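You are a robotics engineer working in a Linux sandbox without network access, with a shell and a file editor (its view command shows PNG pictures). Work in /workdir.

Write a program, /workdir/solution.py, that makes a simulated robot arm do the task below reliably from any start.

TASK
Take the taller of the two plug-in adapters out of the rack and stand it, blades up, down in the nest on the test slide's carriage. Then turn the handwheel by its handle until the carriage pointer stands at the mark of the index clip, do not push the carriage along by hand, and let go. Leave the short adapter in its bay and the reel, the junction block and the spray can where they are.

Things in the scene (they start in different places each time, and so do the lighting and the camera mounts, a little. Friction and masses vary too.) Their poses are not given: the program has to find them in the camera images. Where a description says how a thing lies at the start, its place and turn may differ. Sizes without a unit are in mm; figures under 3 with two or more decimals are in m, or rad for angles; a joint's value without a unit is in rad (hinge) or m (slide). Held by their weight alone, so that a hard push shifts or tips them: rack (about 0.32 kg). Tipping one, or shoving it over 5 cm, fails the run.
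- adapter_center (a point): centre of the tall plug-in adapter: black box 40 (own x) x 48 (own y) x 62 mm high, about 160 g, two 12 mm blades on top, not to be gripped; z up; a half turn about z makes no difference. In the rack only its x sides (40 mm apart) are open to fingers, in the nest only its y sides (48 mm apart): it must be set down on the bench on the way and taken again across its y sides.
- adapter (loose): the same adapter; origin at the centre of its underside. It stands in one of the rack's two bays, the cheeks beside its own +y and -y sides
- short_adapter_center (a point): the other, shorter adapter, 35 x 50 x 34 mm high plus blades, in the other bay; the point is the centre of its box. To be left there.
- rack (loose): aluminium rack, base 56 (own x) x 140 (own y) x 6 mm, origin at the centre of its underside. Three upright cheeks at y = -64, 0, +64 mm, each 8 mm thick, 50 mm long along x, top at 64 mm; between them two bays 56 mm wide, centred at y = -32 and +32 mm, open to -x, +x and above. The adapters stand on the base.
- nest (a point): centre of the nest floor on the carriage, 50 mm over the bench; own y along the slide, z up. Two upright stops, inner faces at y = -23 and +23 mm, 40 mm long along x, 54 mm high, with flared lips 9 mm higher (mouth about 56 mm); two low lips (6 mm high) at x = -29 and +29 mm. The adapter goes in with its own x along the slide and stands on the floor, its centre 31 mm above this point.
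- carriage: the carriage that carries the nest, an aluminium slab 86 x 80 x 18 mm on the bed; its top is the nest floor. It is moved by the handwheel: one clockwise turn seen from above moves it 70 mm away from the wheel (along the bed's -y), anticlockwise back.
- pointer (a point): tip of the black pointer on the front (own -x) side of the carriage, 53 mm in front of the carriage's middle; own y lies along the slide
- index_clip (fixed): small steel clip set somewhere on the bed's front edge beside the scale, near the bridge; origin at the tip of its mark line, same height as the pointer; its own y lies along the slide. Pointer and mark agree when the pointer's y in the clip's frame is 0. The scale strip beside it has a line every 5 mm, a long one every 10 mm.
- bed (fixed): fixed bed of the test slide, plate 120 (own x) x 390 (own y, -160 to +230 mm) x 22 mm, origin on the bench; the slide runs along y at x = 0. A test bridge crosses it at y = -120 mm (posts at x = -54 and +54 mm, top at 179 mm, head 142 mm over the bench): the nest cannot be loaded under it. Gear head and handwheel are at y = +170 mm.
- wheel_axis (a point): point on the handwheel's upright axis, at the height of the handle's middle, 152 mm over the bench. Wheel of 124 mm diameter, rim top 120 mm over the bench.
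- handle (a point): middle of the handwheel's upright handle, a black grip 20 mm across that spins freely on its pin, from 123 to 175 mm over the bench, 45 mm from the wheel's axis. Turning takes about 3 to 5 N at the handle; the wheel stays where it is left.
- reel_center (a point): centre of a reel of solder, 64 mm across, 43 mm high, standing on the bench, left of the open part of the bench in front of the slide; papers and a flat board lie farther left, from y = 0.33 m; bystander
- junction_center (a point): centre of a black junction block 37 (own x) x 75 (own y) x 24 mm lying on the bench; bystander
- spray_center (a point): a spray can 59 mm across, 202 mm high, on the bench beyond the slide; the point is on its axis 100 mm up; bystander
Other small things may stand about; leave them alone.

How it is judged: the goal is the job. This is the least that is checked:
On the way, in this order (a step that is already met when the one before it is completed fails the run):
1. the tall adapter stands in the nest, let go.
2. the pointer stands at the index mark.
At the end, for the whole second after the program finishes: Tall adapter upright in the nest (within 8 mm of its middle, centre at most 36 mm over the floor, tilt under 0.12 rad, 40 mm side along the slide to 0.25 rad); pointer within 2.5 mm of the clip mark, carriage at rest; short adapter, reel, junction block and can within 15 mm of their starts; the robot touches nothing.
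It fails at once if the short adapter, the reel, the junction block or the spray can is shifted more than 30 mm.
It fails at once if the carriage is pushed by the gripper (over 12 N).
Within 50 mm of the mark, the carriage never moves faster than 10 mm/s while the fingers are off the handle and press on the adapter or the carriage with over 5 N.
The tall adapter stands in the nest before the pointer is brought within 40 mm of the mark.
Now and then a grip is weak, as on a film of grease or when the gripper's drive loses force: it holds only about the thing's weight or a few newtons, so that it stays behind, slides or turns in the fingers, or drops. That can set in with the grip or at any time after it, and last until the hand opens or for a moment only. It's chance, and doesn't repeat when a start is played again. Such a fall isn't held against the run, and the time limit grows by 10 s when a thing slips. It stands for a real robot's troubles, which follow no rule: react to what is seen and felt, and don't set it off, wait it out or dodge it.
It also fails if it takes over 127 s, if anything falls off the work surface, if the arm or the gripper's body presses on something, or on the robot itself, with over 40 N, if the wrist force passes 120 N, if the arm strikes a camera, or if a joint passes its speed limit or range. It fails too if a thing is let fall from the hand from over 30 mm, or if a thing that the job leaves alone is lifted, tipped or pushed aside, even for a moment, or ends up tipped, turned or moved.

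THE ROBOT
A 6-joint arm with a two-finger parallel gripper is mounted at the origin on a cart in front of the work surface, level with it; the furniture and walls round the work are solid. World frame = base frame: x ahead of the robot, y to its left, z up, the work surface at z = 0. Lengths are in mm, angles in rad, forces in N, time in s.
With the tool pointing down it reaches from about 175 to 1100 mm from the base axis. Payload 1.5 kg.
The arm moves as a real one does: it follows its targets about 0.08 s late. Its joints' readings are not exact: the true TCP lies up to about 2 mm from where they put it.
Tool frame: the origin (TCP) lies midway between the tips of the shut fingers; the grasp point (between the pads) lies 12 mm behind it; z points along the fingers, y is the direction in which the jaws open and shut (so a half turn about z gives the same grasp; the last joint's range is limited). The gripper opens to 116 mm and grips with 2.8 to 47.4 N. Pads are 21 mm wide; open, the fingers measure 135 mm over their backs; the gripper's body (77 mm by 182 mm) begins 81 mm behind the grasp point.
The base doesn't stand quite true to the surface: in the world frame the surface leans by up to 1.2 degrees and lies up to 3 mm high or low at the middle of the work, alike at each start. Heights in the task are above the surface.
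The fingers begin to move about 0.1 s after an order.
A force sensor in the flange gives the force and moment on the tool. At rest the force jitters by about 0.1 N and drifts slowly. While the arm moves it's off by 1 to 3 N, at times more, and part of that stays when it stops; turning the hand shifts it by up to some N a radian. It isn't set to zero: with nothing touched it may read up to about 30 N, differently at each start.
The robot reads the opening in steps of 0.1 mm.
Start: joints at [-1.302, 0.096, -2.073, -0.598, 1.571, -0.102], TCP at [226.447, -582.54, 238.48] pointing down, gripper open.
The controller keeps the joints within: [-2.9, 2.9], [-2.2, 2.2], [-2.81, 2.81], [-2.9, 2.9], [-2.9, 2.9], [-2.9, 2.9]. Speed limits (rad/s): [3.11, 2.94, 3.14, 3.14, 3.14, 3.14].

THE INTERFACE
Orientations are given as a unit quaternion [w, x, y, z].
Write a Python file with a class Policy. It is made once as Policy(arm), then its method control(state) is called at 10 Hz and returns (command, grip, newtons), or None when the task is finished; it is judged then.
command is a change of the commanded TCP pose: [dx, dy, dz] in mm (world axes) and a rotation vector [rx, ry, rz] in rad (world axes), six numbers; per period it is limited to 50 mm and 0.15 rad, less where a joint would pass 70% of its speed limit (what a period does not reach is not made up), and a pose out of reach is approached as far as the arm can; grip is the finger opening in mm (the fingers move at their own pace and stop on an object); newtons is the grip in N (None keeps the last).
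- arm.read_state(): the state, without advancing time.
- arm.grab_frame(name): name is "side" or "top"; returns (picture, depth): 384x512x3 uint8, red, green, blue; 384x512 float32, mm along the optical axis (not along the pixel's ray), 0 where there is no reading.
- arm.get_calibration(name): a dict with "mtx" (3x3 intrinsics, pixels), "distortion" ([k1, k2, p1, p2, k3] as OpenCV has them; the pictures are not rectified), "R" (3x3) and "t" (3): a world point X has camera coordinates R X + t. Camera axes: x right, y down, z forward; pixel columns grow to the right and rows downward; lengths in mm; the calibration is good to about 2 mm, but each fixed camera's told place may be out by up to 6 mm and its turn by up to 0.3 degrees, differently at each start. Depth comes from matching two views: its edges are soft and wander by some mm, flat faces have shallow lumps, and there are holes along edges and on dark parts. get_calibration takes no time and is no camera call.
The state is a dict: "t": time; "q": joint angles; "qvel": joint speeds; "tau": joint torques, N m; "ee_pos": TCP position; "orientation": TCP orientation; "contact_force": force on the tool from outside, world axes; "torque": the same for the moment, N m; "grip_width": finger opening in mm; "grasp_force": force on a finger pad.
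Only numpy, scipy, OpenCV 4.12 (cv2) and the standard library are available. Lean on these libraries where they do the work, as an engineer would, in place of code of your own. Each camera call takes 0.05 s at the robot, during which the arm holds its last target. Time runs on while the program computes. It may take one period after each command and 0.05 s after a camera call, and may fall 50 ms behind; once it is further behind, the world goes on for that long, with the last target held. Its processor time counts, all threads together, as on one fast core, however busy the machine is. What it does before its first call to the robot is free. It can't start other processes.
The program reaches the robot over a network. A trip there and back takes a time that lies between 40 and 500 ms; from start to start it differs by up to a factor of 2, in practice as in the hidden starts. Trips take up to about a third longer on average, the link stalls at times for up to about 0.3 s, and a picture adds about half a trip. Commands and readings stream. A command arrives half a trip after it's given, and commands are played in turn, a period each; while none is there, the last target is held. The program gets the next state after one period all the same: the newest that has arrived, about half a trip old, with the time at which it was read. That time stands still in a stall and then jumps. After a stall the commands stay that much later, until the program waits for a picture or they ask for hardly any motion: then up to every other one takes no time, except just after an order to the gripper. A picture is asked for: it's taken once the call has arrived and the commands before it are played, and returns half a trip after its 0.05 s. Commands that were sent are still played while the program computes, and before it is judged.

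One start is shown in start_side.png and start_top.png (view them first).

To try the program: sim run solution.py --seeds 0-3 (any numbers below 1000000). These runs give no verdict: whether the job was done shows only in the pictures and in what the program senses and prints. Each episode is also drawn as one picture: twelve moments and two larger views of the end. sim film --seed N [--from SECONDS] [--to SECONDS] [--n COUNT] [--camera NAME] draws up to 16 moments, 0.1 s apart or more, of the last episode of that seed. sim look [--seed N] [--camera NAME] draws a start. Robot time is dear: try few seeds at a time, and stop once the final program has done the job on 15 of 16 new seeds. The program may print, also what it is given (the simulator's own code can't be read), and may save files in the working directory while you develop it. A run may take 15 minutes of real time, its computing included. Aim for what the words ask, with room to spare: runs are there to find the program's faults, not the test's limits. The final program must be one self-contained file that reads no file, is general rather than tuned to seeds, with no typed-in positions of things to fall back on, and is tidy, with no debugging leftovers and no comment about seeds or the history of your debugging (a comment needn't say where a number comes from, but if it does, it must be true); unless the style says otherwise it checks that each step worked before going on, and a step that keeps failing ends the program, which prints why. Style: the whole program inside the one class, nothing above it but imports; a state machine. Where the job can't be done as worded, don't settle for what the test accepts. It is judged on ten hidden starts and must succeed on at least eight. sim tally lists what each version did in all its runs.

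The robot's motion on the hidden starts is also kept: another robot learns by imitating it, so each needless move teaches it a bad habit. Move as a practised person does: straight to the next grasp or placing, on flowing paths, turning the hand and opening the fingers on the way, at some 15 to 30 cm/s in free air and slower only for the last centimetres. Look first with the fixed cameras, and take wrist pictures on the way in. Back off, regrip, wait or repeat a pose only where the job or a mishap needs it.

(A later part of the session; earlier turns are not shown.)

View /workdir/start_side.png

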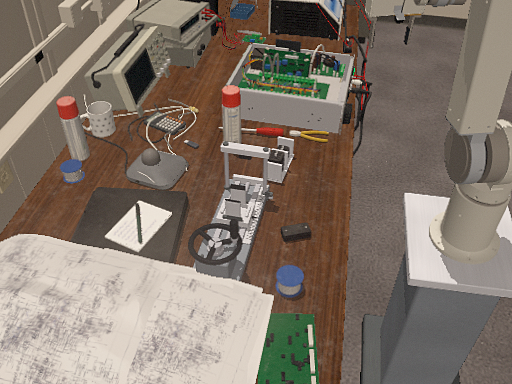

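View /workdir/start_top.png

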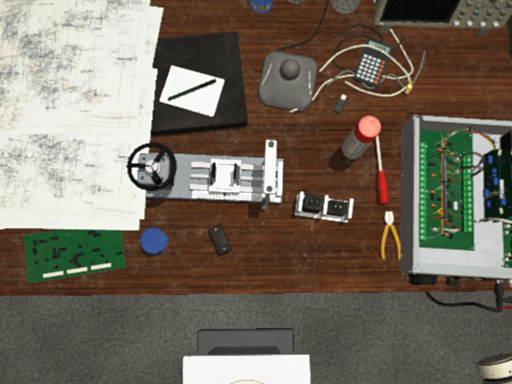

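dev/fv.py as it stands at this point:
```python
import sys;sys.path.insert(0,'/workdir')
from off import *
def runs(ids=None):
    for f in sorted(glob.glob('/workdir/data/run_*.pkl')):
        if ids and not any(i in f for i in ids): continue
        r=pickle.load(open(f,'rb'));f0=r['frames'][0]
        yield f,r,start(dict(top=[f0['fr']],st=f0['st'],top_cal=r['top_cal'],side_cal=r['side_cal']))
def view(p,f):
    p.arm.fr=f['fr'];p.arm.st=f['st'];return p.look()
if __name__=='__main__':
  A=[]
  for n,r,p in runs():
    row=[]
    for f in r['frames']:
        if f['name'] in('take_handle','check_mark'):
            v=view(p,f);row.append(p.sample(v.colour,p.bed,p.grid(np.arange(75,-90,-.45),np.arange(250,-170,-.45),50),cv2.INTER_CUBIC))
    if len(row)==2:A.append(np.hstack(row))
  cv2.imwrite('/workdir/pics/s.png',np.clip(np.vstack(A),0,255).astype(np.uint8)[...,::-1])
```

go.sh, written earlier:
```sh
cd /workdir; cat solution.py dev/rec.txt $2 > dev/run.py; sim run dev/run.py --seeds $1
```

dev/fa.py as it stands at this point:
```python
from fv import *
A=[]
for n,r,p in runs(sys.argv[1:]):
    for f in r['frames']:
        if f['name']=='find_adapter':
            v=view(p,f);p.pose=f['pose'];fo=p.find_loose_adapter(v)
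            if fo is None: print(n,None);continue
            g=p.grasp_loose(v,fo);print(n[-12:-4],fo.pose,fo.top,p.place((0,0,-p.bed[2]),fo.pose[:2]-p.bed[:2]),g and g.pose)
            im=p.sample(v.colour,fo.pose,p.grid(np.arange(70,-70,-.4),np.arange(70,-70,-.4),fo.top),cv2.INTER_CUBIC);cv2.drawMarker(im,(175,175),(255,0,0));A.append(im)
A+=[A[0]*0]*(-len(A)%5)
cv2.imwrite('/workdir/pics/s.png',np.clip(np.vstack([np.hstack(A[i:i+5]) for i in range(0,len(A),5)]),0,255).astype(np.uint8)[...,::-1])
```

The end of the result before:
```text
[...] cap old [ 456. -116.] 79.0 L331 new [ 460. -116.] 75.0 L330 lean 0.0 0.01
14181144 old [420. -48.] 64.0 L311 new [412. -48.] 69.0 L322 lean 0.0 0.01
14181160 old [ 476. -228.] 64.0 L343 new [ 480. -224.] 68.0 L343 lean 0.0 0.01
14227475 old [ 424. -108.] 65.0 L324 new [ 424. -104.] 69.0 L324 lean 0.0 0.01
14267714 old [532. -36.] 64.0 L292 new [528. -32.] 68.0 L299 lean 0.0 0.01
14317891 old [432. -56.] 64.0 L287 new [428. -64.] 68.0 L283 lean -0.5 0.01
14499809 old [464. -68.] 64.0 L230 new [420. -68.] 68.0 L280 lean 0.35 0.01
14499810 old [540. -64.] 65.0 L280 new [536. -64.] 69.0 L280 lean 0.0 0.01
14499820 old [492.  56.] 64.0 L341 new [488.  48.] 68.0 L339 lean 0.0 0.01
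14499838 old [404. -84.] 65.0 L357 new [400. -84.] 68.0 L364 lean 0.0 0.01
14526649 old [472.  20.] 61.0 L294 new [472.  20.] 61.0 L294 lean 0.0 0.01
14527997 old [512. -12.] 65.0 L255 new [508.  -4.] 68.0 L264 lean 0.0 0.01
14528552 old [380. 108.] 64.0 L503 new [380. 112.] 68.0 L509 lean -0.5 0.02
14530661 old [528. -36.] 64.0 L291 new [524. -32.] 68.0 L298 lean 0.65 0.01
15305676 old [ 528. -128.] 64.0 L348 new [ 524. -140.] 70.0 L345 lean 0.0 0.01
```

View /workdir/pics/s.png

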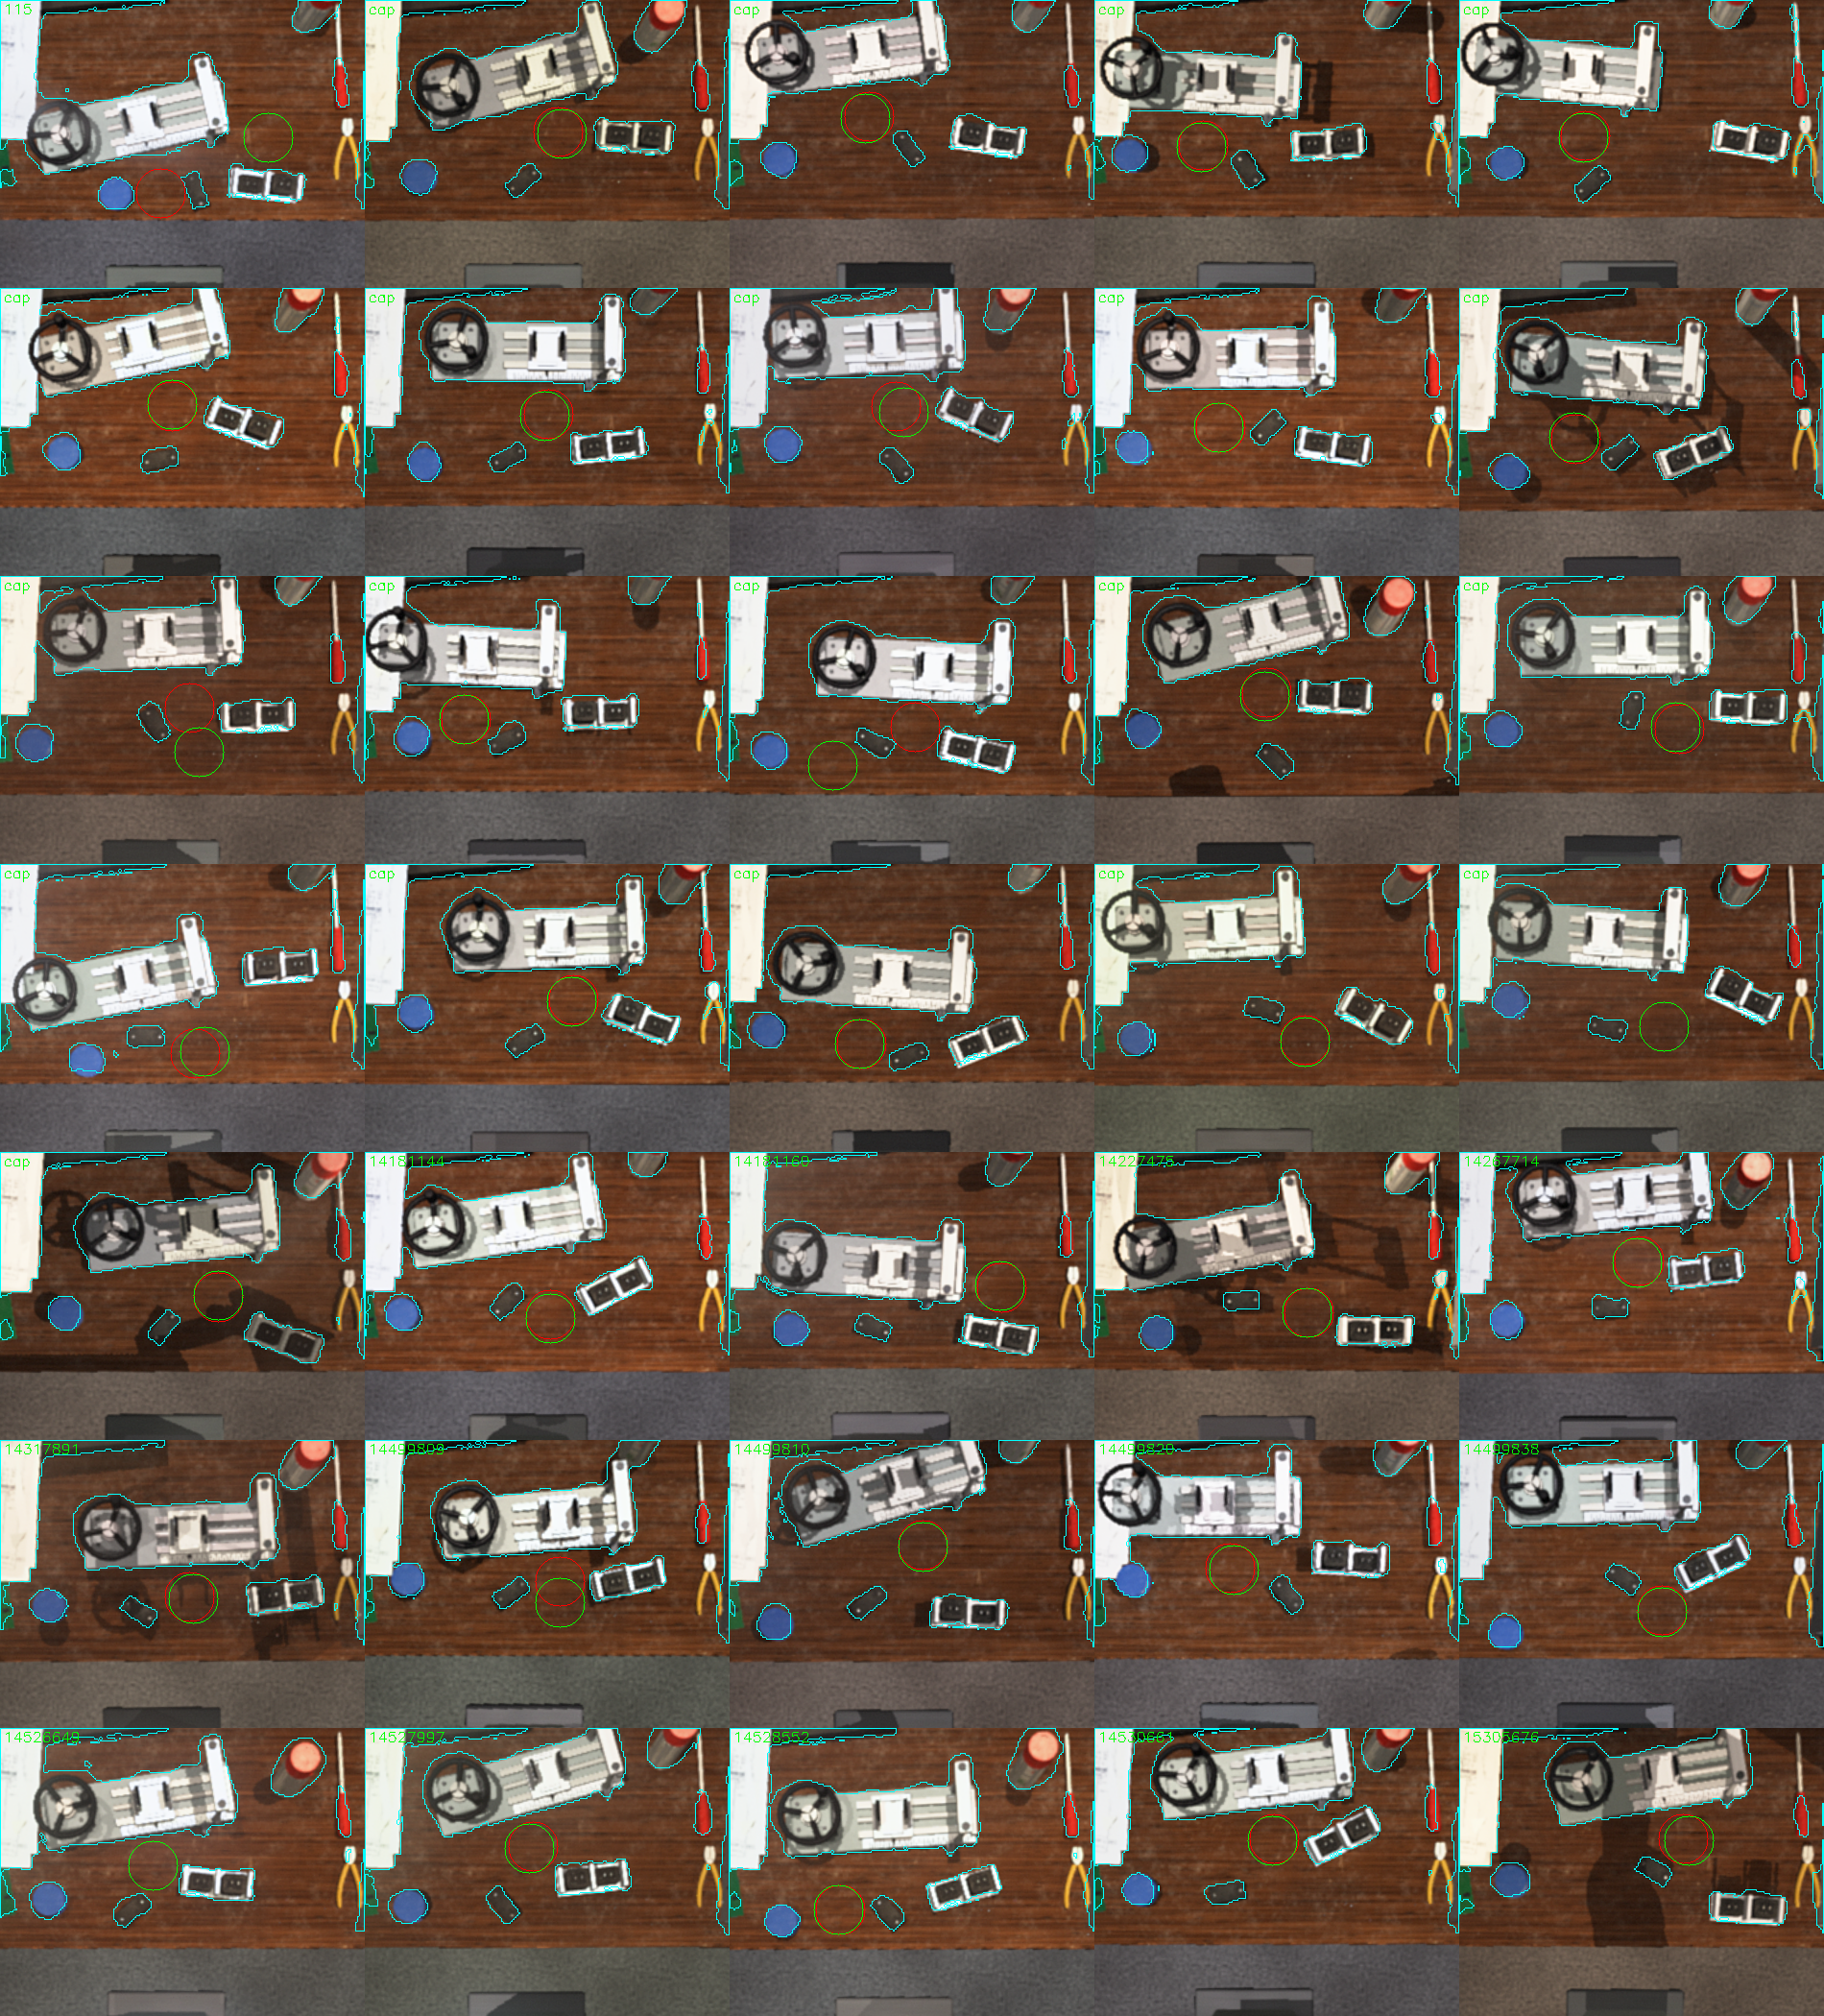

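```bash
cd /workdir && bash dev/go.sh 111,115 2>&1 | tail -20; sim tally | tail -8
```

View /workdir/pics/part_20_108.png

```text
seed 111: ran (30.05 s, 0.28 s of it while the program computed)
  peaks (forces smoothed over 0.04 s; joint_speed as a share of its limit): {'wrist_N': 67.65, 'joint_speed': 0.38}
  printed:
    0.0>survey 0.6>pick id 15748295 [off True [-0.1 -5.4  2.7] ] 5.3>regrasp [off True [ 0.7 -6.  -1.3] ] 12.5>load 16.1>take_handle 18.9>wind 24.6>check_mark 25.6 s: the pointer is off the mark
    25.6>wind 26.2>check_mark 27.1>leave 28.2 s: done, pointer +0.8 mm from the mark
seed 115: ran (28.42 s, 0.3 s of it while the program computed)
  peaks (forces smoothed over 0.04 s; joint_speed as a share of its limit): {'wrist_N': 84.02, 'joint_speed': 0.38}
  printed:
    0.0>survey 0.5>pick id 15748295 [off True [-2.3 -1.6 -1.1] ] 5.4>regrasp [off True [-1.9 -2.5 -1.9] ] 12.0>load 16.3>take_handle 19.0>wind 24.7>check_mark 25.5>leave 26.7 s: done, pointer +0.2 mm from the mark
seed 111 drawn, picture: /workdir/pics/film_67_111.png
seed 115 drawn, picture: /workdir/pics/film_67_115.png
2 run
version 14, dev/run.py: 1 runs, on seeds 2; peak wrist force 40 N, highest fall 0 mm, largest shift of a thing to be left alone 0 mm
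version 15, dev/run.py: 1 runs, on seeds 2; peak wrist force 63 N, highest fall 0 mm, largest shift of a thing to be left alone 10 mm
version 16, dev/run.py: 1 runs, on seeds 2; peak wrist force 3 N, highest fall 1 mm, largest shift of a thing to be left alone 0 mm
version 17, solution.py: 16 runs, on seeds 100-115; peak wrist force 94 N, highest fall 0 mm, largest shift of a thing to be left alone 24 mm
version 18, dev/run.py: 1 runs, on seeds 111; peak wrist force 54 N, highest fall 0 mm, largest shift of a thing to be left alone 0 mm
version 19, dev/cap1.py: 1 runs, on seeds 115; peak wrist force 0 N, highest fall 0 mm, largest shift of a thing to be left alone 0 mm
version 20, dev/run.py: 2 runs, on seeds 111,115; peak wrist force 84 N, highest fall 0 mm, largest shift of a thing to be left alone 0 mm
The program as it stands hasn't run.
```

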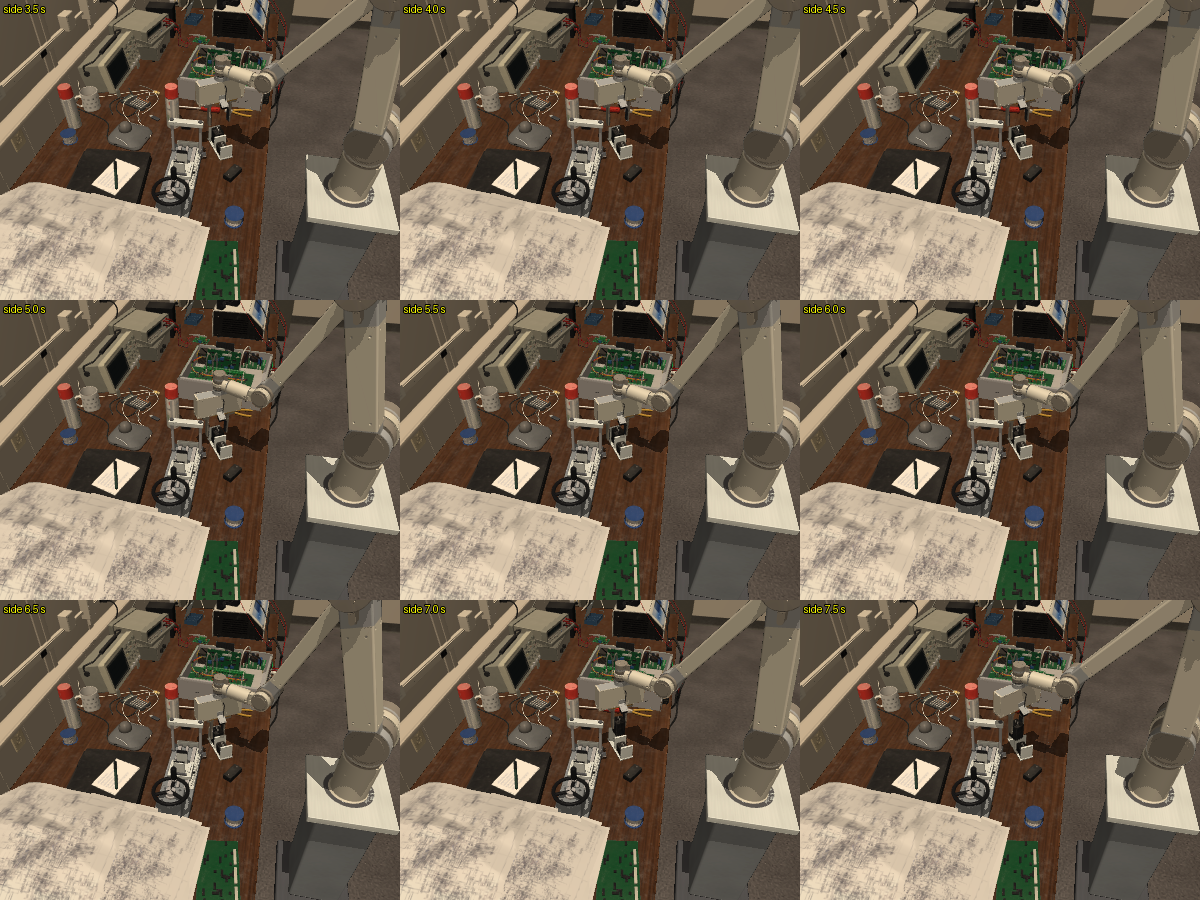

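```bash
cd /workdir; cat dev/pl.py dev/wf.py; python3 dev/pl.py 15748295 16 27
```

```text
import sys,pickle,numpy as np
np.set_printoptions(precision=1,suppress=True,linewidth=200,formatter={'float':'{:6.1f}'.format})
d=pickle.load(open('/workdir/data/run_%s.pkl'%sys.argv[1],'rb'));a,b=map(float,sys.argv[2:4])
f0=d['log'][0][1]['contact_force']
for n,st,p,pose,o in d['log']:
    if a<=st['t']<=b: print('%5.2f %-8s'%(st['t'],n[:8]),p,st['ee_pos'],'%3d %5.1f %4.1f'%(o,st['grip_width'],st['grasp_force']),st['contact_force']-f0)
from fv import *
for f in sorted(glob.glob('/workdir/data/run_*.pkl')):
    r=pickle.load(open(f,'rb'));L=[l for l in r['log'] if l[0]=='wind']
    if len(L)<30: continue
    t0=[l for l in r['log'] if l[0]=='take_handle'][12][1]['contact_force']
    P=np.array([l[1]['ee_pos'] for l in L[7:]]);F=np.array([l[1]['contact_force'] for l in L[7:]])-t0
    c=np.linalg.lstsq(np.c_[2*P[:,:2],np.ones(len(P))],(P[:,:2]**2).sum(1),rcond=None)[0][:2];u=P[:,:2]-c;R=np.linalg.norm(u,axis=1);u/=R[:,None]
    fr=(F[:,:2]*u).sum(1);a=np.degrees(np.arctan2(u[:,1],u[:,0]))%360
    print(f[-12:-4],'R %.1f rad %.1f'%(R.mean(),fr.mean()),F.mean(0),'pk %.0f'%np.linalg.norm(F,axis=1).max(),np.array([fr[(a//45)==k].mean() for k in range(8)]).round())
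16.02 load     [ 649.4  -73.4   72.4] [ 652.0  -74.1   76.2]  72  47.9 20.0 [  -3.5   -0.1   19.0]
16.12 take_han [ 649.4  -73.4   73.2] [ 652.0  -74.1   76.2]  72  47.9 20.0 [  -3.6   -0.2   18.6]
16.23 take_han [ 649.5  -73.4   77.2] [ 652.0  -74.1   76.3]  72  47.9 20.0 [  -3.7   -0.1   18.5]
16.35 take_han [ 649.6  -73.4   86.2] [ 651.5  -74.0   75.5]  72  50.0  0.0 [  -0.4   -0.7   -0.9]
16.45 take_han [ 649.9  -73.3   98.4] [ 651.0  -73.9   74.4]  72  61.0  0.0 [  -0.4   -0.8   -0.5]
16.52 take_han [ 650.1  -73.3  111.4] [ 650.9  -73.9   74.0]  72  68.7  0.0 [  -0.2   -0.7    0.2]
16.63 take_han [ 650.4  -73.0  124.3] [ 650.5  -73.8   73.7]  72  71.7  0.0 [  -0.0   -0.7    0.2]
16.74 take_han [ 651.2  -69.5  135.3] [ 648.8  -73.4   72.7]  72  72.0  0.0 [  -0.1   -0.7   -0.2]
16.84 take_han [ 653.6  -57.4  141.6] [ 647.1  -73.1   76.3]  72  72.0  0.0 [  -0.1   -0.7   -1.4]
16.93 take_han [ 657.5  -36.5  143.0] [ 646.2  -72.9   86.0]  72  72.0  0.0 [   0.2   -0.9   -0.8]
17.05 take_han [ 662.1  -11.6  142.0] [ 645.6  -72.8  102.3]  72  72.0  0.0 [  -0.3    0.3    0.1]
17.15 take_han [ 665.6   11.7  141.1] [ 647.8  -73.2  117.8]  72  72.0  0.0 [  -0.8   -0.2    0.0]
17.17 take_han [ 666.7   30.4  140.5] [ 648.2  -73.3  120.3]  72  72.0  0.0 [  -0.2   -0.6    0.5]
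17.27 take_han [ 665.7   44.4  140.4] [ 650.5  -72.3  133.6]  72  72.0  0.0 [  -0.6   -1.7   -0.9]
17.45 take_han [ 664.2   53.8  140.3] [ 656.1  -48.5  144.8]  72  72.0  0.0 [  -0.2   -1.4   -1.3]
17.55 take_han [ 663.5   58.3  140.3] [ 660.7  -24.3  147.1]  72  72.0  0.0 [   0.2   -1.1   -0.2]
17.62 take_han [ 663.4   59.2  140.4] [ 663.7   -7.3  147.3]  72  72.0  0.0 [  -0.1   -0.6   -0.2]
17.72 take_han [ 663.4   59.2  140.4] [ 666.7   15.9  146.2]  72  72.0  0.0 [   0.6   -0.4    0.0]
17.78 take_han [ 663.4   59.2  140.4] [ 667.4   28.8  145.5]   0  72.0  0.0 [  -0.1   -1.4   -0.0]
17.93 take_han [ 663.4   59.2  140.4] [ 666.3   47.6  143.8]   0  72.0  0.0 [  -0.2   -1.1    0.8]
18.06 take_han [ 663.4   59.2  140.4] [ 665.6   55.7  143.6]   0  72.0  0.0 [   0.2   -1.4    0.2]
18.84 take_han [ 663.4   59.2  140.4] [ 663.3   58.8  141.1]   0  19.3 40.0 [  -2.4    0.9    5.0]
18.94 wind     [ 662.6   58.3  140.5] [ 663.3   58.9  141.0]  17  19.3 40.0 [  -2.3    0.9    5.5]
19.03 wind     [ 658.2   53.4  140.7] [ 663.3   58.9  141.1]  17  19.3 40.0 [  -2.5    0.7    5.5]
19.13 wind     [ 650.8   47.0  140.9] [ 663.3   58.8  141.0]  17  19.3 40.0 [  -2.4    0.8    5.3]
19.25 wind     [ 642.1   42.3  141.1] [ 663.3   58.9  141.1]  17  19.3 40.0 [  -2.3    0.7    5.3]
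19.28 wind     [ 632.6   39.7  141.2] [ 663.3   58.8  141.1]  17  19.3 40.0 [  -2.6    0.9    5.4]
19.38 wind     [ 622.7   39.2  141.4] [ 663.3   58.8  141.1]  17  19.3 40.0 [  -2.4    0.8    5.4]
19.54 wind     [ 612.9   41.0  141.6] [ 662.8   58.5  141.1]  17  19.3 40.0 [   6.4    0.8    7.3]
19.65 wind     [ 603.8   44.8  141.8] [ 657.9   52.3  141.3]  17  19.3 40.0 [  13.6   -8.1    1.6]
19.75 wind     [ 595.7   50.5  141.9] [ 653.7   48.3  141.3]  17  19.3 40.0 [  13.5   -9.2    0.3]
19.85 wind     [ 589.1   57.9  142.0] [ 647.4   43.9  141.4]  17  19.3 40.0 [  12.4  -12.8    1.5]
19.93 wind     [ 584.3   66.6  142.1] [ 639.3   40.1  141.6]  17  19.3 40.0 [  10.9  -17.0    4.3]
20.05 wind     [ 581.5   76.1  142.1] [ 626.9   37.8  141.8]  17  19.3 40.0 [   6.5  -20.7    7.2]
20.14 wind     [ 580.9   86.0  142.1] [ 617.5   38.1  141.9]  17  19.3 40.0 [   2.2  -16.9   10.8]
20.22 wind     [ 582.5   95.8  142.0] [ 610.4   39.7  142.0]  17  19.3 40.0 [   1.3  -11.0   10.3]
20.33 wind     [ 586.2  105.0  141.9] [ 600.3   44.7  142.1]  17  19.3 40.0 [  -4.1  -14.9   16.0]
20.43 wind     [ 591.8  113.1  141.8] [ 593.4   50.4  142.2]  17  19.3 40.0 [ -10.2  -18.3   21.5]
20.52 wind     [ 599.1  119.8  141.7] [ 587.3   58.1  142.2]  17  19.3 40.1 [ -19.5  -19.5   31.4]
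20.65 wind     [ 607.7  124.8  141.5] [ 582.2   70.0  142.1]  17  19.3 40.3 [ -38.2  -16.9   47.8]
20.73 wind     [ 617.1  127.7  141.3] [ 580.6   80.1  142.0]  17  19.3 40.3 [ -43.3   -8.4   53.0]
20.83 wind     [ 627.0  128.5  141.1] [ 580.6   91.7  142.5]  17  19.3 40.0 [   3.5   -5.1    7.6]
20.95 wind     [ 636.8  127.0  141.0] [ 584.3  101.9  142.3]  17  19.3 40.0 [  -4.0   -4.3   15.2]
20.99 wind     [ 646.0  123.5  140.8] [ 586.4  105.6  142.3]  17  19.3 40.0 [  -4.6   -3.4   14.0]
21.07 wind     [ 654.3  118.0  140.7] [ 590.9  111.8  142.2]  17  19.3 40.0 [  -3.3   -3.2   13.1]
21.18 wind     [ 661.1  110.8  140.5] [ 599.7  119.4  142.1]  17  19.3 40.0 [  -2.6   -3.0   13.7]
21.30 wind     [ 666.2  102.3  140.5] [ 610.1  124.6  141.9]  17  19.3 40.0 [  -3.5   -3.7   13.7]
21.40 wind     [ 669.2   92.9  140.4] [ 619.8  126.7  141.7]  17  19.3 40.0 [  -3.1   -2.9   13.4]
21.55 wind     [ 670.2   83.0  140.4] [ 634.1  126.5  141.4]  17  19.3 40.1 [  -7.3  -16.4   18.4]
21.56 wind     [ 668.9   73.2  140.5] [ 634.9  126.3  141.4]  17  19.3 40.1 [  -7.6  -16.7   18.6]
21.64 wind     [ 665.5   63.9  140.6] [ 642.3  124.0  141.2]  17  19.3 40.1 [ -11.4  -17.4   22.1]
21.81 wind     [ 660.1   55.6  140.7] [ 655.2  115.6  140.9]  17  19.3 40.1 [ -14.5  -10.6   22.9]
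21.90 wind     [ 653.0   48.6  140.8] [ 660.6  109.7  140.8]  17  19.3 40.1 [ -14.1   -7.4   23.6]
22.03 wind     [ 644.6   43.4  141.0] [ 666.2   99.8  140.8]  17  19.3 40.1 [  -8.5    0.6   17.4]
22.12 wind     [ 635.2   40.2  141.2] [ 668.4   92.3  141.0]  17  19.3 40.0 [   3.9    4.9    7.2]
22.23 wind     [ 625.4   39.1  141.4] [ 669.6   83.0  140.9]  17  19.3 40.0 [   3.8    3.5    6.7]
22.35 wind     [ 615.5   40.3  141.6] [ 668.4   71.4  140.9]  17  19.3 40.0 [   0.6    4.1   12.0]
22.44 wind     [ 606.2   43.5  141.7] [ 665.0   62.7  141.1]  17  19.3 40.0 [  11.5   -0.5    2.6]
22.54 wind     [ 597.8   48.8  141.9] [ 659.0   53.6  141.2]  17  19.3 40.0 [  13.8   -6.4    1.4]
22.65 wind     [ 590.7   55.8  142.0] [ 650.2   45.6  141.4]  17  19.3 40.0 [  12.8  -12.2    2.1]
22.74 wind     [ 585.4   64.1  142.0] [ 641.6   41.0  141.5]  17  19.3 40.0 [  10.7  -15.1    3.2]
22.83 wind     [ 582.1   73.4  142.1] [ 632.3   38.3  141.7]  17  19.3 40.0 [   7.8  -18.3    6.0]
22.92 wind     [ 580.9   83.3  142.1] [ 623.7   37.7  141.8]  17  19.3 40.0 [   4.3  -21.0    8.6]
23.04 wind     [ 581.8   93.1  142.0] [ 611.4   39.4  142.0]  17  19.3 40.0 [   1.2  -10.3   11.7]
23.12 wind     [ 585.0  102.5  142.0] [ 604.7   42.1  142.1]  17  19.3 40.0 [  -0.3  -10.6   12.6]
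23.20 wind     [ 590.1  111.0  141.9] [ 597.8   46.5  142.1]  17  19.3 40.0 [  -5.7  -15.7   18.2]
23.34 wind     [ 596.9  118.1  141.7] [ 588.3   56.5  142.2]  17  19.3 40.1 [ -18.5  -19.3   29.4]
23.40 wind     [ 605.2  123.6  141.5] [ 585.4   61.6  142.2]  17  19.3 40.1 [ -25.8  -20.4   36.7]
23.48 wind     [ 614.5  127.1  141.4] [ 582.2   69.7  142.1]  17  19.3 40.3 [ -38.2  -17.3   47.6]
23.66 wind     [ 624.3  128.5  141.2] [ 580.4   90.8  142.5]  17  19.3 40.0 [   1.0   -4.5    9.7]
23.72 wind     [ 634.2  127.6  141.0] [ 581.8   96.3  142.4]  17  19.3 40.0 [   2.5   -6.8   10.3]
23.82 wind     [ 643.6  124.6  140.8] [ 586.3  105.4  142.3]  17  19.3 40.0 [  -4.5   -2.8   14.7]
23.91 wind     [ 652.1  119.7  140.7] [ 591.9  112.9  142.2]  17  19.3 40.0 [  -3.7   -3.8   14.4]
23.98 wind     [ 658.3  114.4  140.6] [ 596.9  117.4  142.1]  17  19.3 40.0 [  -3.6   -3.5   12.5]
24.07 wind     [ 661.7  110.4  140.5] [ 605.3  122.6  142.0]  17  19.3 40.0 [  -3.7   -3.1   12.8]
24.23 wind     [ 664.2  106.7  140.5] [ 619.6  126.7  141.7]  17  19.3 40.0 [  -3.5   -2.4   14.6]
24.34 wind     [ 666.1  103.2  140.5] [ 630.9  126.9  141.5]  17  19.3 40.1 [  -6.4  -12.8   16.4]
24.45 wind     [ 666.8  101.7  140.5] [ 640.6  124.6  141.2]  17  19.3 40.1 [ -11.3  -17.0   21.1]
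24.55 wind     [ 666.8  101.6  140.5] [ 648.9  120.5  141.1]  17  19.3 40.1 [ -12.5  -14.4   22.8]
24.65 check_ma [ 666.8  101.6  140.5] [ 655.3  115.7  140.9]  17  19.3 40.1 [ -15.7  -12.9   24.1]
24.68 check_ma [ 666.8  101.6  140.5] [ 656.4  114.6  140.9]  17  19.3 40.1 [ -16.3  -12.0   24.5]
24.77 check_ma [ 666.8  101.6  140.5] [ 659.5  111.3  140.8]  17  19.3 40.1 [ -16.6   -9.9   25.3]
24.94 wind     [ 666.6  102.1  140.5] [ 663.0  106.3  140.8]  17  19.3 40.1 [ -15.5   -6.4   24.2]
25.70 wind     [ 666.1  103.1  140.5] [ 664.3  104.2  140.8]  17  19.3 40.1 [ -15.5   -5.2   23.6]
25.80 wind     [ 667.1  100.8  140.5] [ 664.3  104.2  140.8]  17  19.3 40.1 [ -15.5   -5.0   23.8]
25.89 wind     [ 668.2   98.0  140.4] [ 664.3  104.2  140.8]  17  19.3 40.1 [ -15.5   -4.9   23.9]
25.99 wind     [ 668.4   97.4  140.4] [ 664.3  104.2  140.8]  17  19.3 40.1 [ -15.4   -4.9   23.9]
26.03 wind     [ 668.4   97.4  140.4] [ 664.3  104.2  140.8]  17  19.3 40.1 [ -15.3   -5.1   23.9]
26.20 check_ma [ 668.4   97.4  140.4] [ 664.3  104.2  140.8]  17  19.3 40.1 [ -15.6   -5.2   23.9]
26.29 check_ma [ 668.4   97.4  140.4] [ 664.3  104.1  140.8]  17  19.3 40.1 [ -15.1   -4.9   23.5]
26.38 check_ma [ 668.4   97.4  140.4] [ 664.4  103.9  140.8]  17  19.3 40.1 [ -13.6   -3.5   22.5]
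26.48 leave    [ 668.4   97.4  140.4] [ 665.1  102.5  140.8]  60  19.3 40.1 [ -13.5   -3.0   21.5]
```

```bash
cd /workdir/dev; python3 wf.py; cat > wq.py <<'E'
from fv import *
import matplotlib
E
cat > wq.py <<'E'
from fv import *
A=[]
for f in sorted(glob.glob('/workdir/data/run_*.pkl')):
    r=pickle.load(open(f,'rb'));L=[l for l in r['log'] if l[0]=='wind']
    if len(L)<30 or f[-12:-4]<'14499': continue
    t0=[l for l in r['log'] if l[0]=='take_handle'][12][1]['contact_force']
    P=np.array([l[1]['ee_pos'] for l in L[7:]]);F=np.array([l[1]['contact_force'] for l in L[7:]])-t0
    c=np.linalg.lstsq(np.c_[2*P[:,:2],np.ones(len(P))],(P[:,:2]**2).sum(1),rcond=None)[0][:2];u=P[:,:2]-c
    b=np.arctan2(c[1],c[0]);a=np.degrees(np.arctan2(u[:,1],u[:,0])-b)%360;F=Policy.place((0,0,-b),F)
    im=np.full((260,360,3),255,np.uint8);cv2.line(im,(0,130),(360,130),(0,0,0))
    for k,col in enumerate(((0,0,255),(0,160,0),(255,0,0))):
        for x,y in zip(a,F[:,k]): cv2.circle(im,(int(x),int(130-2*y)),2,col,-1)
    cv2.putText(im,f[-12:-4]+' g%.0f r%.0f'%(L[5][1]['grasp_force'],np.linalg.norm(c))+str((L[0][1]['contact_force']-t0).round()),(3,14),0,.45,(0,0,0));A.append(im)
A+=[A[0]*0]*(-len(A)%4)
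cv2.imwrite('/workdir/pics/s.png',np.vstack([np.hstack(A[i:i+4]) for i in range(0,len(A),4)]))
E
python3 wq.py
```

View /workdir/pics/s.png

```text
13712046 R 45.1 rad 8.6 [-7.72  0.62 12.94] pk 40 [ 2.  4. 13. 19. 23.  8. -3. -7.]
13825916 R 45.0 rad 2.0 [-1.6  -6.56  2.77] pk 47 [ -8. -20.  -2.  -0.  12.   8.  10.   5.]
13825933 R 45.0 rad 2.1 [-9.89  4.41  9.52] pk 49 [-20.  -4.  16.  20.  10. -18.  -5. -16.]
13825936 R 45.1 rad -3.3 [-3.47  0.53  5.6 ] pk 32 [-12. -12.   5.   3.   5. -14.  -1.  -9.]
14181144 R 45.1 rad -3.2 [ 0.79 -1.27 -2.44] pk 34 [-11. -14.   0.  -4.  -1.  -9.   6.  -0.]
14181160 R 45.0 rad -4.0 [ 0.2   5.62 -6.32] pk 34 [  4.  -3.   5.   4. -13. -22.  -5.  -9.]
14227475 R 45.0 rad -0.0 [-3.77  1.03  0.49] pk 56 [-11. -10.   8.   7.   4.  -4.  -3.  -5.]
14499809 R 44.9 rad 5.1 [ 3.87  6.45 -2.09] pk 37 [ 19.   4.  13.   4. -11. -18.  -2.  -8.]
14499810 R 45.0 rad -5.1 [ 2.31 -1.91 -4.62] pk 42 [  1. -12.  -1.  -8.  -5.  -6.   3.  -5.]
14499820 R 45.0 rad -1.1 [-0.42 -4.58  4.36] pk 39 [ -8. -18.  -4.  -3.   9.  -0.   8.   3.]
14499838 R 45.0 rad 0.5 [ 1.09 -4.14 -0.51] pk 49 [  9. -16.  -5.  -7.   7.  -2.   9.   6.]
14526649 R 45.0 rad -0.9 [-2.33 -5.39  0.74] pk 36 [-14. -18.  -1.  -4.   7.   4.   8.  -1.]
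14527997 R 45.0 rad -4.6 [ 2.26 -2.47 -4.36] pk 48 [  6. -12.  -1. -19.  -5.  -1.   6.  -6.]
14530661 R 44.8 rad 3.3 [ 7.98 -0.77 -0.99] pk 49 [ 30.  -1.   1. -18.  -1.  -1.  10.  12.]
14751235 R 45.0 rad -3.3 [1.86 2.97 0.21] pk 31 [ -5.  -2.  10.  -8. -10. -13.   2.  -5.]
14785854 R 45.0 rad 2.3 [-1.65 -3.84  5.48] pk 54 [ -9. -16.  -0.   0.  16.   0.   9.   1.]
14785904 R 45.0 rad -3.1 [ 0.58 -3.43 -2.85] pk 32 [ -7. -17.  -1.  -8.   1.  -2.   7.  -4.]
14875501 R 44.8 rad 7.0 [-3.7  -2.75 14.85] pk 51 [ 6. -8.  5.  2. 22.  6. 11.  4.]
14978023 R 44.9 rad 4.4 [-3.83 -7.49  4.93] pk 56 [-11. -19.  -3.   2.  27.   8.  11.   4.]
15748295 R 44.9 rad 4.5 [-4.63 -7.68 17.3 ] pk 69 [-10. -16.  -0.  -0.  34.  13.  17.  10.]
```

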